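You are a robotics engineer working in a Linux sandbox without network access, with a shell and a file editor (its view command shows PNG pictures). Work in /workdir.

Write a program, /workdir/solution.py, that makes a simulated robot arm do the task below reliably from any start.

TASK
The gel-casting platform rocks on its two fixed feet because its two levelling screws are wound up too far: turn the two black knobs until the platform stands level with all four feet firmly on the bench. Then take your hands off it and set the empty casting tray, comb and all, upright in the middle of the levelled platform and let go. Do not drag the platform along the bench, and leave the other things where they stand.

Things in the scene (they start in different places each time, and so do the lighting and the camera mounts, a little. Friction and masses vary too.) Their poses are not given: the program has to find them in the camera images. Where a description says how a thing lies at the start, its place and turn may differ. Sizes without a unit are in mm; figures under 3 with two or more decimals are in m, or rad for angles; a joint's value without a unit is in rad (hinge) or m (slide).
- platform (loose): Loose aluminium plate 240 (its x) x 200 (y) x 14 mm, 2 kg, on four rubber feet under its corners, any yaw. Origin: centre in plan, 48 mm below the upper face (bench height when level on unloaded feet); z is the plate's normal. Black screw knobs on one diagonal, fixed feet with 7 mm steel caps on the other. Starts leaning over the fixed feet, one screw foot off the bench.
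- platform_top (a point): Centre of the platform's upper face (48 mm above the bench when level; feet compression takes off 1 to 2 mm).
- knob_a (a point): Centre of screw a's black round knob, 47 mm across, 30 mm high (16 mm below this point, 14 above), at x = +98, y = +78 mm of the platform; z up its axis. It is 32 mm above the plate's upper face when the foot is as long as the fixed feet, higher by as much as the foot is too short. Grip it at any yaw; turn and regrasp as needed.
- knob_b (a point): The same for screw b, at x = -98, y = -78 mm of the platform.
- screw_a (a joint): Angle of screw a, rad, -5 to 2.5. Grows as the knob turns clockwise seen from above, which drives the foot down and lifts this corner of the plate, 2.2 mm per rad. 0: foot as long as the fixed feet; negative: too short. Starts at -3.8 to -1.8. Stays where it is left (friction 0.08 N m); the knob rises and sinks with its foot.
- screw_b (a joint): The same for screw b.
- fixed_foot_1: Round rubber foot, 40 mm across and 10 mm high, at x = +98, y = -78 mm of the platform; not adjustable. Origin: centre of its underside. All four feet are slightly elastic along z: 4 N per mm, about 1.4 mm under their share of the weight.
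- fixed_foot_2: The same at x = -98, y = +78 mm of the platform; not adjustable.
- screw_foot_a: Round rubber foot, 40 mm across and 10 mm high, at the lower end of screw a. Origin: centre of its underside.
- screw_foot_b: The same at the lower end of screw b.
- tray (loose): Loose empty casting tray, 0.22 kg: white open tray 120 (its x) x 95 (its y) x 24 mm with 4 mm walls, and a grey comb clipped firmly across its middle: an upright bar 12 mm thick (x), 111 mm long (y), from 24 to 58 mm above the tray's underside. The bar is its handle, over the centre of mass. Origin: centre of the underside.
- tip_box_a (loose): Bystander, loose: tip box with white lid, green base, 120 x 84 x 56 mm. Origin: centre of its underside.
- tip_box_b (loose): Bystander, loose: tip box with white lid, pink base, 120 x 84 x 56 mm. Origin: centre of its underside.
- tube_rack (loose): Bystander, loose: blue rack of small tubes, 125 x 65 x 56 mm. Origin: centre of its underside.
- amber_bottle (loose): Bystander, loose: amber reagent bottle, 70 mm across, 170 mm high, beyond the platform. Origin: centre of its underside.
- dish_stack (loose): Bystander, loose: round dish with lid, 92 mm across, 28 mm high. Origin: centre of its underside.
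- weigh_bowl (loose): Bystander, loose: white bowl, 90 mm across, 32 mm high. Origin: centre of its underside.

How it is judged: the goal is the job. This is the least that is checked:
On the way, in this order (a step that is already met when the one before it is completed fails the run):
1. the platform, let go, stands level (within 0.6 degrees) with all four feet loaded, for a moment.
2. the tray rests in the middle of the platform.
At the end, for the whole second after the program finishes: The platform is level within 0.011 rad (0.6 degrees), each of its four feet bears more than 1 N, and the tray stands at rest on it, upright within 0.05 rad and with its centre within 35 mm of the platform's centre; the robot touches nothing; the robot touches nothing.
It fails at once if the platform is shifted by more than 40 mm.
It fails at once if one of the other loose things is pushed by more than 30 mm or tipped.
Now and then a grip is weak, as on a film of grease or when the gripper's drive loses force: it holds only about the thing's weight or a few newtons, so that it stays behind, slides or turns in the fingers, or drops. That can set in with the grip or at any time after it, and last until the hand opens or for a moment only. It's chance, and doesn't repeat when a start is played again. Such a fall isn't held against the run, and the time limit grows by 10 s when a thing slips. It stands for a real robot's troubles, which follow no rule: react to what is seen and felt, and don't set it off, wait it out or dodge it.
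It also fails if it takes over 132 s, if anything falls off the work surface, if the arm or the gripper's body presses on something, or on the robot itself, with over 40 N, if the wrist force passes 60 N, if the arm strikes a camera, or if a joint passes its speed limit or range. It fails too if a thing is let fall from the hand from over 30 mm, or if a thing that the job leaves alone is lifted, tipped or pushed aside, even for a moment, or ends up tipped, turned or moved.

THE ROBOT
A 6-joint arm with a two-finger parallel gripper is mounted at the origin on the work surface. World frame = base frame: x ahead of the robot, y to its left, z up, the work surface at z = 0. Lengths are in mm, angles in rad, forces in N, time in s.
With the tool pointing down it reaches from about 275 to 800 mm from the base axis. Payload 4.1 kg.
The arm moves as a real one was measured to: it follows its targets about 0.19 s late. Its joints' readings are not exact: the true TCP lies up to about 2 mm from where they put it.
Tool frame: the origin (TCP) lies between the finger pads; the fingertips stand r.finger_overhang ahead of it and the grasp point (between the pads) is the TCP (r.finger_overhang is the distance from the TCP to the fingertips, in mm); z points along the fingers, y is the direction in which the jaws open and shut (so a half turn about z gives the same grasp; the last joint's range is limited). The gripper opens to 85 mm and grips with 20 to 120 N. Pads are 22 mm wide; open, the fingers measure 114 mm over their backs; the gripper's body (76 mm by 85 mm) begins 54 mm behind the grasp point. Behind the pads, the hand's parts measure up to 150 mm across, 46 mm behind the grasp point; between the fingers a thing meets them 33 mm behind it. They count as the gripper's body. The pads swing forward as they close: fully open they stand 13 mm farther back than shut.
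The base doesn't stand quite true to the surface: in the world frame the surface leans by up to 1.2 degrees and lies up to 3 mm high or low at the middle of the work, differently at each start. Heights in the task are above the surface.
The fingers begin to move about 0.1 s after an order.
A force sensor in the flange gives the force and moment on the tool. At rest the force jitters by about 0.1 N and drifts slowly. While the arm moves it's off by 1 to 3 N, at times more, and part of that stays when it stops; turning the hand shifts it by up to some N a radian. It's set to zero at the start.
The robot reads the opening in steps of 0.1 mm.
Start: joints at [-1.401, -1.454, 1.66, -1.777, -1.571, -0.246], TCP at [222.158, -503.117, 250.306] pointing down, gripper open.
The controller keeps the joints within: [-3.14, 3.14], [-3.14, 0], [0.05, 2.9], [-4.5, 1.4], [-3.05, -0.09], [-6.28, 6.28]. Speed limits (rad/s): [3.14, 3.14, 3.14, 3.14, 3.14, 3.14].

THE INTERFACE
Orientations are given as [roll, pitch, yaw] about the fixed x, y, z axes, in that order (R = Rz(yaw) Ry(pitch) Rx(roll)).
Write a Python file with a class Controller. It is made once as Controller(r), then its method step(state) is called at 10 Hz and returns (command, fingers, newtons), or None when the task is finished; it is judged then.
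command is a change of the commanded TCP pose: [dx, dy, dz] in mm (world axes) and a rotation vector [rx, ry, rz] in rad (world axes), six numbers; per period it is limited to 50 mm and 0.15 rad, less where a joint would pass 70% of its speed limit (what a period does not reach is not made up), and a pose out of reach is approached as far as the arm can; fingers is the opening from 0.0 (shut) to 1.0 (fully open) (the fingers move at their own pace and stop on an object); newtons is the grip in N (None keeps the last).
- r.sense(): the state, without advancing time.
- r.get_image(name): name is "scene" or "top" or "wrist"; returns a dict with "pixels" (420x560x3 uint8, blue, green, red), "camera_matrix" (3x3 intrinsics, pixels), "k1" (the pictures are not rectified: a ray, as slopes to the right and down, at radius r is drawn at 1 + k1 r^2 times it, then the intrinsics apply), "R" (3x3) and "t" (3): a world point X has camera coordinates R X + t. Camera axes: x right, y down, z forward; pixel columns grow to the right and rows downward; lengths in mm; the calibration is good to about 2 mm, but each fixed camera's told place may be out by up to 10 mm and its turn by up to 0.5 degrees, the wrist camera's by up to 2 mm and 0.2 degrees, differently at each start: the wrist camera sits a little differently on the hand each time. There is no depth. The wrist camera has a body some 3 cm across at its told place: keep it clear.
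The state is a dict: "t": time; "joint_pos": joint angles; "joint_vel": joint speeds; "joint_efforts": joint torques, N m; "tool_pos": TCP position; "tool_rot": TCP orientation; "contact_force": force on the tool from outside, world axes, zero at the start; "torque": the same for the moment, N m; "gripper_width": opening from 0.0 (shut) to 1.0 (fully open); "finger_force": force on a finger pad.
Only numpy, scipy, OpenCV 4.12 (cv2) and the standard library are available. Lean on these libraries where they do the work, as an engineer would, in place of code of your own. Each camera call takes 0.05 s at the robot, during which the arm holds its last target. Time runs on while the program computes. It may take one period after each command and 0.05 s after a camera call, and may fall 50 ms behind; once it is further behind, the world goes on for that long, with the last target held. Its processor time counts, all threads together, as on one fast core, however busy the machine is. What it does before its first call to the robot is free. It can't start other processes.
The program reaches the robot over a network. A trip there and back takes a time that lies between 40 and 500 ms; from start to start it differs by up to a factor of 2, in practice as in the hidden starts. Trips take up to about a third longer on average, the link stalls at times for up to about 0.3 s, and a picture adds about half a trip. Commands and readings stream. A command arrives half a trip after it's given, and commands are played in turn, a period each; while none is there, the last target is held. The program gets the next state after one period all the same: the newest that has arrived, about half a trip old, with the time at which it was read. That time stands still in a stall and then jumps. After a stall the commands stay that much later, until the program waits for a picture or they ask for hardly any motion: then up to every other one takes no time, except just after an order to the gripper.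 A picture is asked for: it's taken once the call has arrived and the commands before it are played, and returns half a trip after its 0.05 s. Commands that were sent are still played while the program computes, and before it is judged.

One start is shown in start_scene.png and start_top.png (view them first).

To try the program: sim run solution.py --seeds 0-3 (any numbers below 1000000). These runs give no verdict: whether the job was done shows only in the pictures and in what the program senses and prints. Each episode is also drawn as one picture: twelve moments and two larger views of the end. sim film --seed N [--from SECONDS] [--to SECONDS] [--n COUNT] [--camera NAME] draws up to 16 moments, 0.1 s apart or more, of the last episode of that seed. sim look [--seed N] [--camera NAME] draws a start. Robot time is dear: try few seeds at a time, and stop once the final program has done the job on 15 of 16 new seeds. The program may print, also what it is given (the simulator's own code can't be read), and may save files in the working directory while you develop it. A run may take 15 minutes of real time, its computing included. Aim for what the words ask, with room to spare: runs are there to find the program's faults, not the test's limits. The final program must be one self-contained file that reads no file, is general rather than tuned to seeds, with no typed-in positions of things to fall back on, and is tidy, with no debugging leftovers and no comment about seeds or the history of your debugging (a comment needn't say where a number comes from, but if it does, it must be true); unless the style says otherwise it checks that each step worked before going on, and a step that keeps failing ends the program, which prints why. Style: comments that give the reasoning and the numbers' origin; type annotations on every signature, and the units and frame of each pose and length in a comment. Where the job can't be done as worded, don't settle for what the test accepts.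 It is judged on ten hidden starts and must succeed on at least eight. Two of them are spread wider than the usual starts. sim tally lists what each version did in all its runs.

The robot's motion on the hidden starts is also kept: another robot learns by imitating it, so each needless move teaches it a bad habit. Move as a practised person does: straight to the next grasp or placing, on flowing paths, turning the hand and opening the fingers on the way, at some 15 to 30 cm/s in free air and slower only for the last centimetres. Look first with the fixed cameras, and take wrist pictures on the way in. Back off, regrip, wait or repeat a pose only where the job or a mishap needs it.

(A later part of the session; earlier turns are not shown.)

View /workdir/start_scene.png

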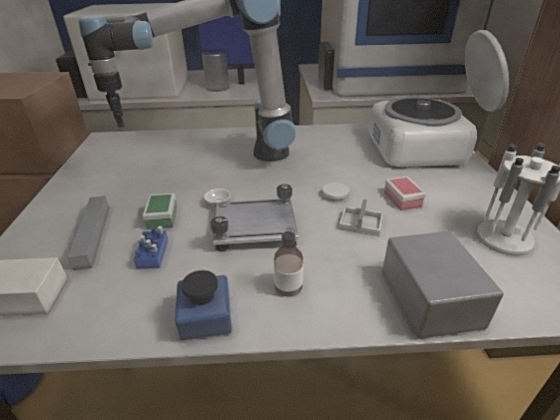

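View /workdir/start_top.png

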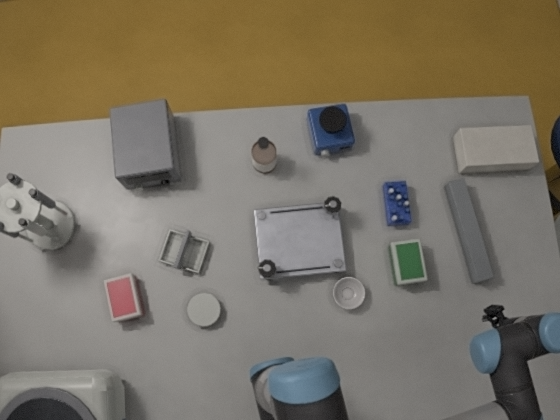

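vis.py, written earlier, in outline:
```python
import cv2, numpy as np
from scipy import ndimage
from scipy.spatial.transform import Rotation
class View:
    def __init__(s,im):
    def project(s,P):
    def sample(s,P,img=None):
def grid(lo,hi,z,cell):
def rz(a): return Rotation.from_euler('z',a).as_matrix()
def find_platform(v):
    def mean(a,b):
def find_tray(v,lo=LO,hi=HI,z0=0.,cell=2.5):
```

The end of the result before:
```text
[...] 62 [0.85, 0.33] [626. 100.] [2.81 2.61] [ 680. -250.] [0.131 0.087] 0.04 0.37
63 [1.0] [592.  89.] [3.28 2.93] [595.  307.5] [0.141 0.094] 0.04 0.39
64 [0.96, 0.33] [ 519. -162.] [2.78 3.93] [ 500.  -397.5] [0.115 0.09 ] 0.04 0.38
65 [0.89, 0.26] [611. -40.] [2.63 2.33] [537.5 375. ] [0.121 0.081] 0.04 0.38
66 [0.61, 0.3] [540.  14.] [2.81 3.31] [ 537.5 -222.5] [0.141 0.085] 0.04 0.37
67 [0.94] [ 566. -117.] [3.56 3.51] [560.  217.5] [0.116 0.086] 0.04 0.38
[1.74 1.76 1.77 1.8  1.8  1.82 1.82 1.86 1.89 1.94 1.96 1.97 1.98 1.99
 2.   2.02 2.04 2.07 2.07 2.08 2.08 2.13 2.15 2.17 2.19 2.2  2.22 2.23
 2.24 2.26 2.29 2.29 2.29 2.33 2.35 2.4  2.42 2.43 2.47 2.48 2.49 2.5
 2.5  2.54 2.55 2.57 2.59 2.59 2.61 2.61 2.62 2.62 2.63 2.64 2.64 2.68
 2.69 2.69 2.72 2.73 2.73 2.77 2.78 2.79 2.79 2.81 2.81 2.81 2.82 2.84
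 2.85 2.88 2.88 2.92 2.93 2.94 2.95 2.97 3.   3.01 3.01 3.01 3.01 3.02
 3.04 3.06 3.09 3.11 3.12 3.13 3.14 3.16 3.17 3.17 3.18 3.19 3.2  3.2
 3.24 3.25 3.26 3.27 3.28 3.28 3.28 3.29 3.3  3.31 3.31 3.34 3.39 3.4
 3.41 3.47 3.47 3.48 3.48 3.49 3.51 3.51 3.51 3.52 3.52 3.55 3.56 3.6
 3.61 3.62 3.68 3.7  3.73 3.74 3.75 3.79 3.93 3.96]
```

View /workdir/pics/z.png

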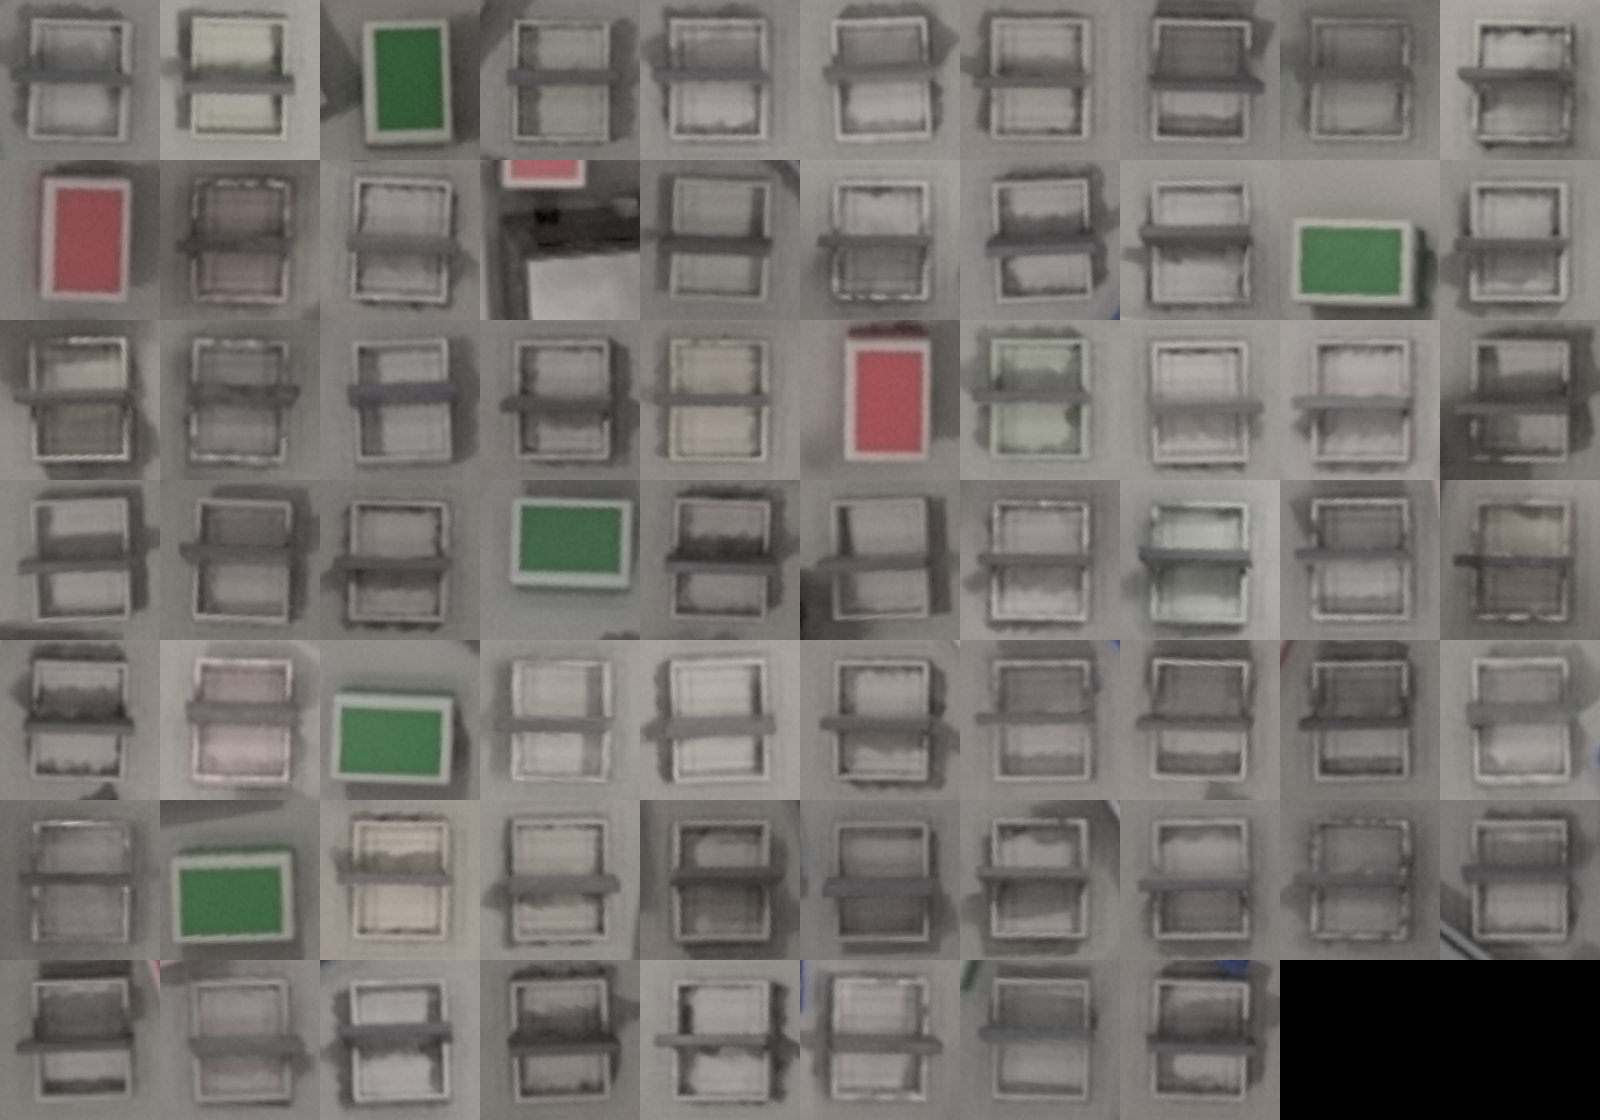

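```bash
cd /workdir; cat vis.py > probe1.py; cat >> probe1.py <<'E'
import pickle,time
class Controller:
    def __init__(s,r):
        s.r=r; s.g=s.run(); s.log=[]; s.ims=[]
    def step(s,st):
        s.st=st; s.log.append(st)
        return next(s.g,None)
    def pic(s,n):
        im=s.r.get_image(n); s.ims.append((n,im,s.r.sense(),s.p.copy(),s.yaw)); return View(im)
    def go(s,p,yaw):
        d=np.array(p)-s.p; dy=yaw-s.yaw
        n=int(max(np.linalg.norm(d)/25,abs(dy)/.13)*1.5)+3
        u=np.linspace(0,1,n+1); u=np.diff(3*u*u-2*u**3)
        for k in u: yield (np.r_[d*k,0,0,dy*k],1.,None)
        s.p=np.array(p,float); s.yaw=yaw
    def run(s):
        s.p=s.st['tool_pos'].copy(); s.yaw=s.st['tool_rot'][2]
        v=s.pic('top'); s.pic('wrist'); _,a,b,yaw=find_platform(v)[0]; tr=find_tray(v)
        if a[1]>b[1]: a,b=b,a
        yield from s.go([a[0],a[1],170],0.); s.pic('wrist'); s.pic('wrist')
        yield from s.go([a[0],a[1],140],0.); s.pic('wrist')
        yield from s.go([a[0],a[1],140],-3.); s.pic('wrist'); s.pic('wrist')
        yield from s.go([b[0],b[1],160],-2.); s.pic('wrist')
        y=tr[1]+np.pi/2; y+=np.pi*np.round((s.yaw-y)/np.pi)
        yield from s.go([tr[0][0],tr[0][1],160],y); s.pic('wrist')
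        yield from s.go([tr[0][0],tr[0][1],110],y); s.pic('wrist')
        name='data/p1_%d.pkl'%abs(a[0]+b[0]); print(name,a,b,yaw,tr)
        pickle.dump((s.ims,s.log,a,b,tr),open(name,'wb'))
E
sim run probe1.py --seeds 4-6; python3 -c "
import pickle,glob,cv2,numpy as np
R=[]
for f in sorted(glob.glob('data/p1_*')):
    I=pickle.load(open(f,'rb'))[0]
    R.append(np.vstack([I[i][1]['pixels'] for i in (2,5,8,9)]))
    for n,im,st,p,y in I: print(n,round(st['t'],2),(-im['R'].T@im['t']).round(2),st['tool_pos'].round(2),p,st['tool_rot'].round(4))
cv2.imwrite('pics/z.png',np.hstack(R))"
```

View /workdir/pics/z.png

```text
seed 4: ran (18.87 s, 0.46 s of it while the program computed)
  peaks (forces smoothed over 0.04 s; joint_speed as a share of its limit): {'wrist_N': 1.06, 'joint_speed': 0.38}
  printed:
    data/p1_1110.pkl [478. -94.  99.] [632. 102.  99.] -2.90901274598097 (array([582.5, 287.5,   0. ]), np.float64(2.705260340591211), np.float32(0.1823375), np.float32(0.08419835))
seed 5: ran (19.85 s, 0.47 s of it while the program computed)
  peaks (forces smoothed over 0.04 s; joint_speed as a share of its limit): {'wrist_N': 1.13, 'joint_speed': 0.38}
  printed:
    data/p1_1094.pkl [448.  42.  99.] [646. 198.  99.] -3.1465337004184026 (array([ 575., -215.,    0.]), np.float64(2.2689280275926285), np.float32(0.15584202), np.float32(0.08879613))
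seed 6: ran (18.06 s, 0.45 s of it while the program computed)
  peaks (forces smoothed over 0.04 s; joint_speed as a share of its limit): {'wrist_N': 0.51, 'joint_speed': 0.38}
  printed:
    data/p1_1094.pkl [ 622. -116.   99.] [472.  82.  99.] -1.5947115195145996 (array([530. , 257.5,   0. ]), np.float64(2.007128639793479), np.float32(0.16256045), np.float32(0.08743731))
seed 4 drawn, picture: /workdir/pics/film_11_4.png
seed 5 drawn, picture: /workdir/pics/film_11_5.png
seed 6 drawn, picture: /workdir/pics/film_11_6.png
3 run
top 0.33 [ 254.52   -7.32 1474.86] [ 222.16 -503.12  250.31] [ 222.15415226 -503.11949995  250.307662  ] [ 3.1416 -0.     -1.155 ]
wrist 0.79 [ 236.56 -575.37  373.99] [ 222.15 -503.12  250.31] [ 222.15415226 -503.11949995  250.307662  ] [ 3.1416 -0.     -1.155 ]
wrist 5.34 [ 689.57 -136.94  294.51] [ 621.31 -116.65  170.11] [ 622. -116.  170.] [-3.1416e+00  0.0000e+00 -2.0000e-03]
wrist 5.83 [ 693.88 -132.04  293.68] [ 622.   -116.    169.99] [ 622. -116.  170.] [3.1416 0.     0.    ]
wrist 6.72 [ 693.97 -132.03  274.74] [ 621.97 -115.99  142.1 ] [ 622. -116.  140.] [-3.1414e+00  4.0000e-04  0.0000e+00]
wrist 10.91 [ 548.42 -112.51  263.68] [ 622. -116.  140.] [ 622. -116.  140.] [ 3.1416 -0.     -2.9939]
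wrist 11.38 [ 548.55 -110.32  263.68] [ 622.   -115.99  140.  ] [ 622. -116.  140.] [ 3.1416 -0.     -2.9999]
wrist 13.61 [431.61  16.88 282.92] [473.22  80.52 159.91] [472.  82. 160.] [-3.1415e+00  1.0000e-04 -2.0080e+00]
wrist 15.52 [455.59 228.33 283.73] [529.46 255.83 159.97] [530.  257.5 160. ] [ 3.1416 -0.     -2.698 ]
wrist 16.62 [458.18 241.64 246.12] [529.96 257.49 111.74] [530.  257.5 110. ] [ 3.1415e+00 -4.0000e-04 -2.7053e+00]
top 0.39 [ 272.65  -10.34 1496.02] [ 222.15 -503.12  250.31] [ 222.16018968 -503.11683407  250.307662  ] [ 3.1416 -0.     -1.155 ]
wrist 0.92 [ 236.56 -575.36  373.99] [ 222.16 -503.12  250.3 ] [ 222.16018968 -503.11683407  250.307662  ] [ 3.1416  0.     -1.155 ]
wrist 5.36 [ 546.35 -116.48  294.76] [477.49 -94.81 170.14] [478. -94. 170.] [-3.1416e+00  0.0000e+00 -2.3000e-03]
wrist 5.91 [ 549.89 -110.04  293.68] [477.99 -94.   169.99] [478. -94. 170.] [-3.1416  0.     -0.    ]
wrist 6.93 [ 549.97 -110.05  274.25] [477.97 -93.99 141.25] [478. -94. 140.] [-3.1415e+00  3.0000e-04 -0.0000e+00]
wrist 11.22 [404.41 -90.51 263.68] [478. -94. 140.] [478. -94. 140.] [ 3.1416 -0.     -2.9952]
wrist 11.79 [404.55 -88.31 263.68] [478. -94. 140.] [478. -94. 140.] [ 3.1416 -0.     -3.    ]
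wrist 14.21 [579.41  37.37 282.93] [631.29 101.1  159.88] [632. 102. 160.] [ 3.1416  0.     -2.0048]
wrist 16.22 [540.82 217.69 283.68] [582.9  286.06 159.99] [582.5 287.5 160. ] [ 3.1416  0.     -2.0068]
wrist 17.41 [537.71 229.12 246.2 ] [582.46 287.48 111.59] [582.5 287.5 110. ] [ 3.1413e+00 -3.0000e-04 -2.0071e+00]
```

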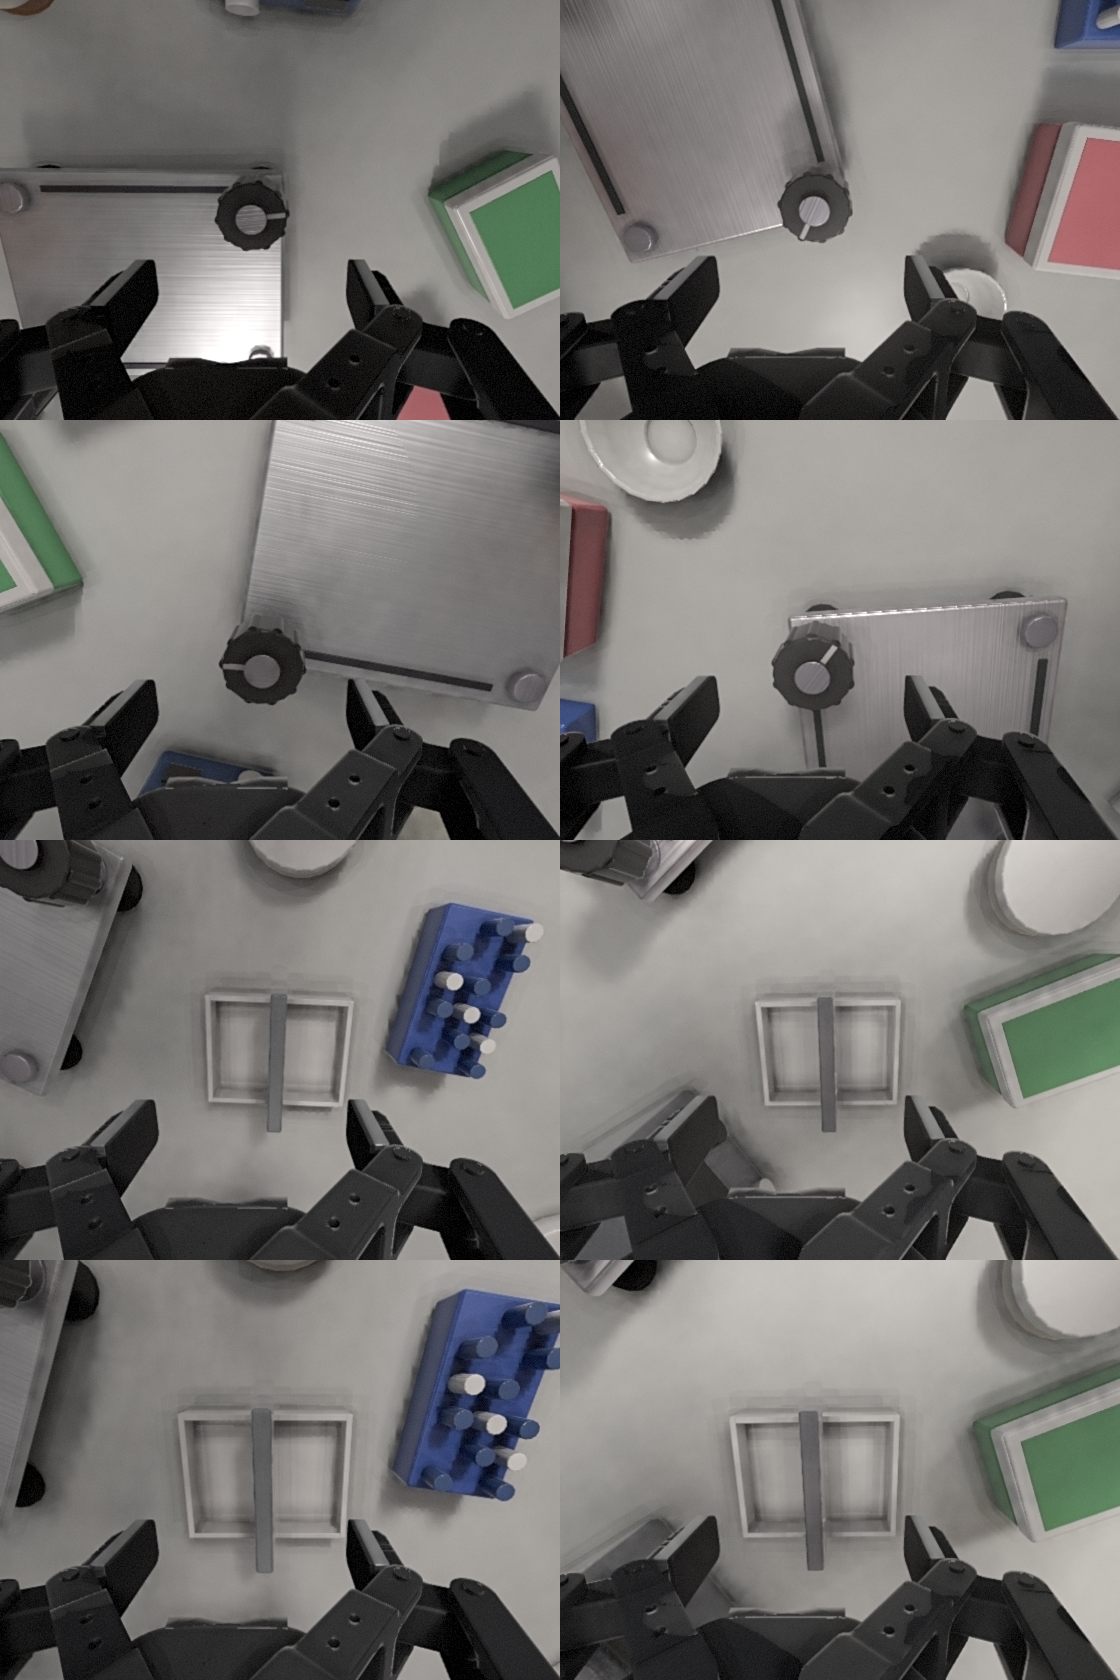

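```bash
cd /workdir; cat > t2.py <<'E'
from vis import *
import pickle,glob
from scipy.optimize import least_squares
def coarse(v,p):
    G=grid(p[:2]-65,p[:2]+65,p[2],1.); I=v.sample(G)
    r=np.hypot(*np.mgrid[-34:35,-34:35])
    def mean(a,b):
        k=((r>=a)&(r<b)).astype(np.float32); return cv2.filter2D(I,-1,k/k.sum())
    ring=mean(12,20); out=mean(27,33)-ring; cen=mean(0,9)-ring
    S=np.minimum(out,2*cen)+np.minimum(cen,2*out)
    return G[np.unravel_index(S.argmax(),S.shape)]
def circ(v,c,r0,r1,sg):
    th=np.arange(0,2*np.pi,.05)[:,None]; r=np.arange(r0,r1,.1)[None]
    P=np.dstack([c[0]+r*np.cos(th),c[1]+r*np.sin(th),c[2]+0*r*th])
    g=ndimage.gaussian_filter1d(v.sample(P,v.grey),5,axis=1,order=1)*sg
    E=P[np.arange(len(th)),g.argmax(1)]
    x=least_squares(lambda x:np.linalg.norm(E[:,:2]-x[:2],axis=1)-x[2],[c[0],c[1],(r0+r1)/2],loss='cauchy',f_scale=.3).x
    return np.r_[x[:2],c[2]],x[2]
T=[]
for f in sorted(glob.glob('data/p1_*')):
    I,log,a,b,tr=pickle.load(open(f,'rb')); rays=[];row=[]
    for i in range(2,8):
        v=View(I[i][1]); c=coarse(v,a if i<7 else b); c,r=circ(v,c,5,15,-1); c,r=circ(v,c,7,13,-1); c2,r2=circ(v,c,18,27,1)
        print(i,c.round(2),round(r,2),c2.round(2),round(r2,2))
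        if i<7: rays.append((v.eye,c,r,r2))
        u=v.project(c).astype(int); row.append(cv2.resize(v.bgr[u[1]-60:u[1]+60,u[0]-60:u[0]+60],None,fx=4,fy=4,interpolation=cv2.INTER_CUBIC))
    T.append(np.hstack([row[0],row[3],row[5]]))
    for z in (90,94,98,102,106):
        print(z,[((e+(c-e)*(z-e[2])/(c[2]-e[2]))[:2].round(1).tolist(),round(float(r*(z-e[2])/(c[2]-e[2])),2)) for e,c,r,r2 in rays])
cv2.imwrite('pics/z.png',np.vstack(T))
W=[pickle.load(open(f'data/start_{i}.pkl','rb'))['wrist']['pixels'][240:,60:500] for i in range(8)]
W=[cv2.resize((255*(w/255)**.6).astype(np.uint8),None,fx=2,fy=2) for w in W]
cv2.imwrite('pics/z2.png',np.vstack([np.hstack(W[i:i+2]) for i in range(0,8,2)]))
E
python3 t2.py
```

View /workdir/pics/z.png

View /workdir/pics/z2.png

```text
2 [ 622.44 -114.04   99.  ] 10.18 [ 624.19 -114.58   99.  ] 23.0
3 [ 622.43 -114.09   99.  ] 10.18 [ 624.27 -114.56   99.  ] 22.98
4 [ 622.21 -114.05   99.  ] 10.17 [ 624.27 -114.57   99.  ] 23.0
5 [ 625.3  -112.37   99.  ] 10.28 [ 622.83 -112.45   99.  ] 22.92
6 [ 625.33 -112.41   99.  ] 10.29 [ 622.9  -112.42   99.  ] 22.9
7 [472.02  87.87  99.  ] 10.45 [470.69  85.68  99.  ] 22.95
90 [([619.3, -113.0], 10.65), ([619.1, -113.3], 10.65), ([618.5, -113.1], 10.7), ([629.5, -112.4], 10.84), ([629.5, -112.5], 10.85)]
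94 [([620.7, -113.5], 10.44), ([620.6, -113.6], 10.44), ([620.2, -113.5], 10.46), ([627.6, -112.4], 10.59), ([627.7, -112.5], 10.6)]
98 [([622.1, -113.9], 10.24), ([622.1, -114.0], 10.23), ([621.8, -114.0], 10.23), ([625.8, -112.4], 10.34), ([625.8, -112.4], 10.35)]
102 [([623.5, -114.4], 10.03), ([623.5, -114.4], 10.02), ([623.4, -114.4], 10.0), ([623.9, -112.4], 10.09), ([623.9, -112.4], 10.1)]
106 [([624.8, -114.9], 9.82), ([625.0, -114.7], 9.81), ([625.1, -114.8], 9.77), ([622.0, -112.4], 9.84), ([622.1, -112.3], 9.85)]
2 [485.05 -95.76  99.  ] 10.06 [486.75 -96.42  99.  ] 23.01
3 [485.05 -95.83  99.  ] 10.04 [486.83 -96.34  99.  ] 23.05
4 [484.91 -95.78  99.  ] 10.02 [486.85 -96.26  99.  ] 22.98
5 [486.3 -95.2  99. ] 10.08 [483.81 -95.17  99.  ] 22.88
6 [486.31 -95.22  99.  ] 10.07 [483.82 -95.07  99.  ] 22.87
7 [639.59 102.06  99.  ] 10.21 [637.89 100.11  99.  ] 22.53
90 [([482.2, -94.8], 10.53), ([482.0, -95.2], 10.51), ([481.6, -95.0], 10.54), ([490.8, -95.5], 10.63), ([490.8, -95.6], 10.63)]
94 [([483.5, -95.2], 10.32), ([483.4, -95.5], 10.3), ([483.1, -95.4], 10.31), ([488.8, -95.3], 10.38), ([488.8, -95.4], 10.38)]
98 [([484.7, -95.7], 10.12), ([484.7, -95.8], 10.09), ([484.5, -95.7], 10.08), ([486.8, -95.2], 10.14), ([486.8, -95.3], 10.14)]
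102 [([486.0, -96.1], 9.91), ([486.0, -96.1], 9.89), ([486.0, -96.0], 9.85), ([484.8, -95.1], 9.89), ([484.8, -95.1], 9.89)]
106 [([487.2, -96.5], 9.7), ([487.4, -96.3], 9.68), ([487.5, -96.3], 9.62), ([482.8, -95.0], 9.65), ([482.8, -94.9], 9.65)]
```

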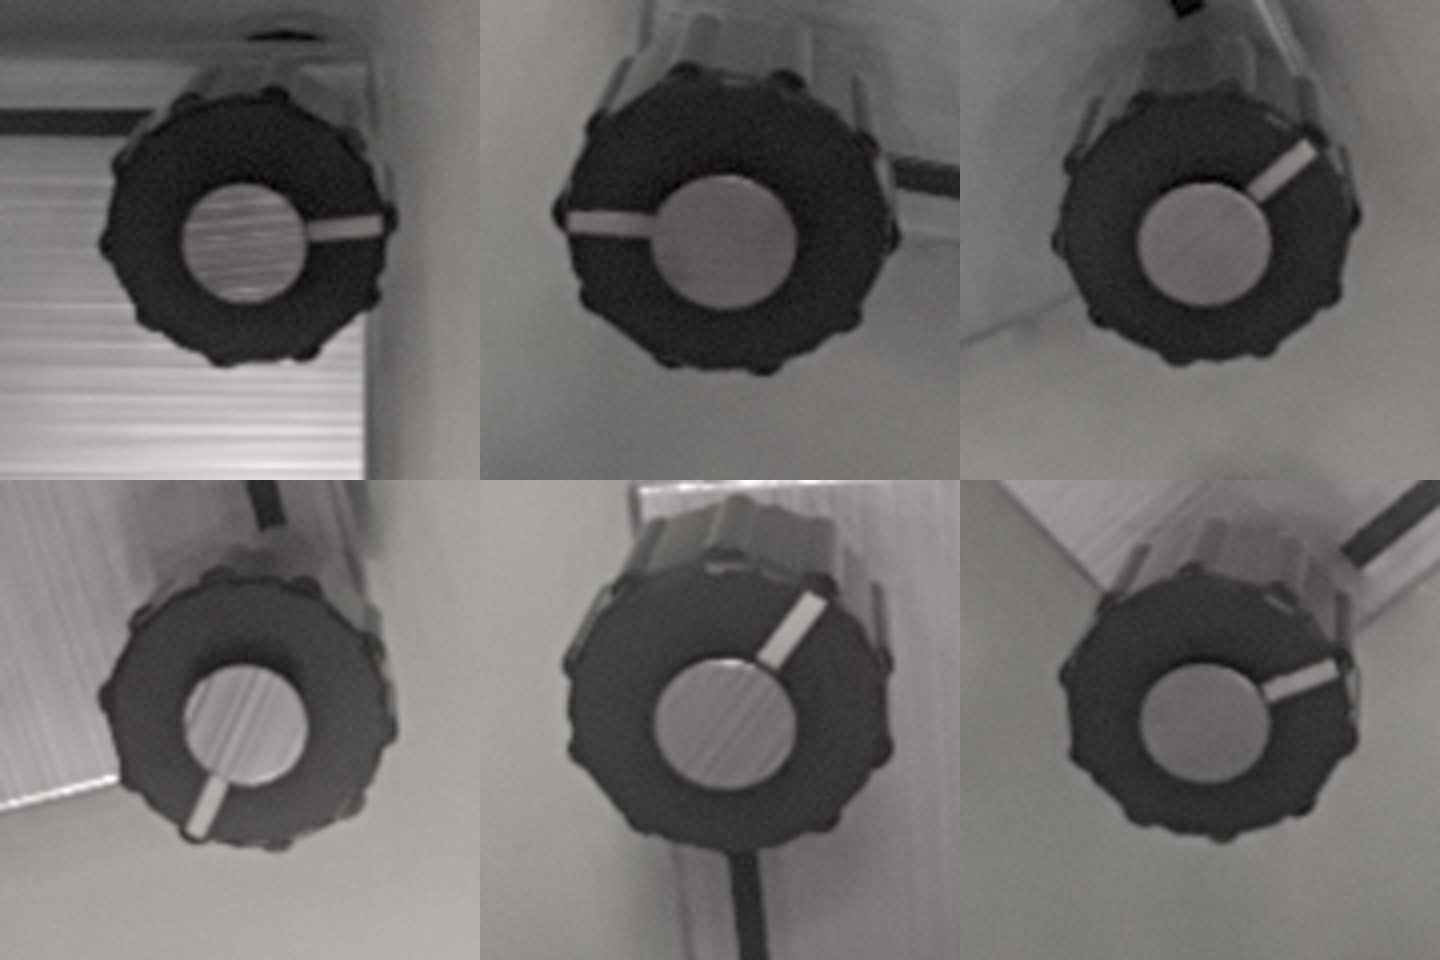

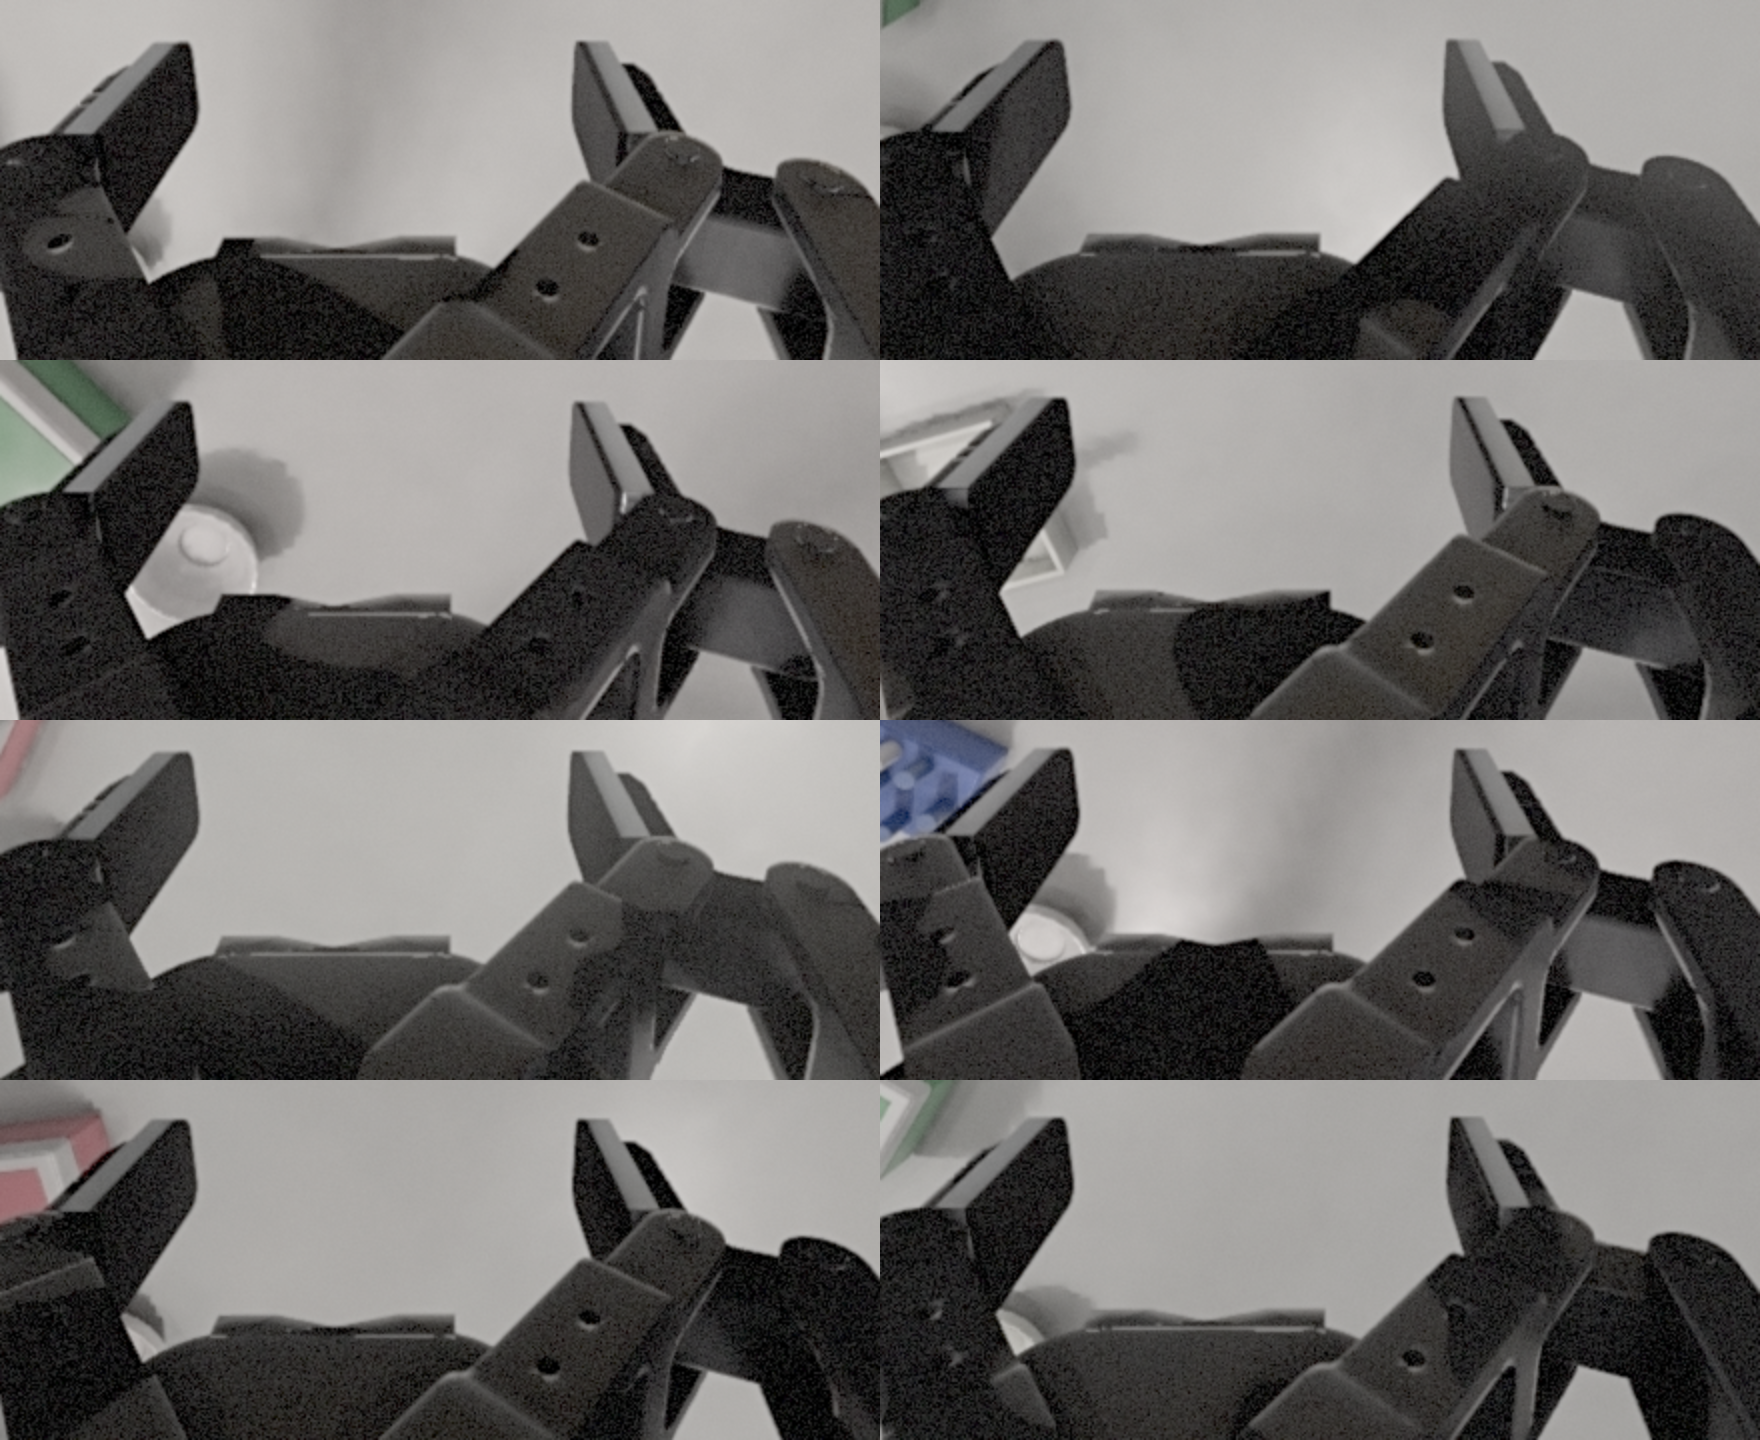

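```bash
cd /workdir; for s in $(seq 160 299); do p=$(sim look --seed $s --camera top | awk '{print $2}'); mv $p looks/top_$s.png; done; cat > t3.py <<'E'
from vis import *
import pickle
D=[pickle.load(open(f'data/start_{i}.pkl','rb'))['top'] for i in range(8)]
S=list(range(8))+list(range(100,300))
D+=[dict(D[6],pixels=cv2.imread(f'looks/top_{s}.png')) for s in S[8:]]
out=[]
for s,d in zip(S,D):
    v=View(d); _,a,b,yaw=find_platform(v)[0]
    G=grid((660,-220),(950,280),125.,2.); C=cv2.GaussianBlur(v.sample(G,v.bgr).astype(np.float32),(0,0),1)+5
    rg=C[...,2]/C[...,1]; gb=C[...,1]/C[...,0]
    m=((rg>1.1)&(rg<1.7)&(gb>1.03)&(gb<1.5)).astype(np.float32)
    k=(np.hypot(*np.mgrid[-17:18,-17:18])<17).astype(np.float32); F=cv2.filter2D(m,-1,k/k.sum())
    p=G[np.unravel_index(F.argmax(),F.shape)]
    out.append((min(np.linalg.norm((p-a)[:2]),np.linalg.norm((p-b)[:2])),s,p,F.max(),v.sample(grid((-200,-150),(100,150),0.,1.)+p,v.bgr)))
out.sort(key=lambda x:x[0])
for o in out[:15]: print(o[:4])
P=np.array([o[2] for o in out]); print(np.percentile(P,[0,2,50,98,100],axis=0), np.sort([o[3] for o in out])[:20])
cv2.imwrite('pics/z.png',np.vstack([np.hstack([o[4] for o in out[i:i+5]]) for i in(0,5,10)]))
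d=pickle.load(open(f'data/start_3.pkl','rb')); v=View(d['scene']); p=[o for o in out if o[1]==3][0][2]
Y,Z=np.meshgrid(np.arange(-60,60,.25),np.arange(200,-30,-.25)); cv2.imwrite('pics/z2.png',v.sample(np.dstack([Y*0+p[0],Y+p[1],Z]),v.bgr))
E
python3 t3.py
```

View /workdir/pics/z.png

View /workdir/pics/z2.png

```text
(np.float64(83.35466393669883), 206, array([778., -40., 125.]), np.float32(0.9100113))
(np.float64(90.44335243676011), 200, array([788., 128., 125.]), np.float32(0.91901016))
(np.float64(90.55385138137417), 217, array([792.,  32., 125.]), np.float32(0.9448819))
(np.float64(90.97252332435328), 259, array([790., -86., 125.]), np.float32(0.89426327))
(np.float64(93.637599285757), 207, array([794.,  18., 125.]), np.float32(0.8121485))
(np.float64(95.0789145920377), 166, array([768., -18., 125.]), np.float32(0.7874016))
(np.float64(96.54014708917737), 130, array([742., -34., 125.]), np.float32(0.87064123))
(np.float64(98.08159868191383), 237, array([782.,  72., 125.]), np.float32(0.92463446))
(np.float64(98.99494936611666), 299, array([808., 134., 125.]), np.float32(0.95725536))
(np.float64(99.29753269845128), 204, array([766.,  76., 125.]), np.float32(0.8042745))
(np.float64(103.78824596263297), 152, array([796.,  14., 125.]), np.float32(0.86051744))
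(np.float64(106.5269918846862), 294, array([764., -52., 125.]), np.float32(0.9156356))
(np.float64(106.6770828247567), 165, array([794.,  84., 125.]), np.float32(0.92238474))
(np.float64(106.73331251301067), 219, array([800., 140., 125.]), np.float32(0.91901016))
(np.float64(108.40664186294121), 176, array([814., -22., 125.]), np.float32(0.9403825))
[[ 736.   -220.    125.  ]
 [ 742.   -150.6   125.  ]
 [ 794.     38.    125.  ]
 [ 939.44  184.88  125.  ]
 [ 948.    276.    125.  ]] [0.19910012 0.33183354 0.6625422  0.6737908  0.7131609  0.71991
 0.7232846  0.7255343  0.73003376 0.7502813  0.76715416 0.77502817
 0.7829022  0.7851519  0.7874016  0.7930259  0.79752535 0.8042745
 0.8065242  0.81102365]
```

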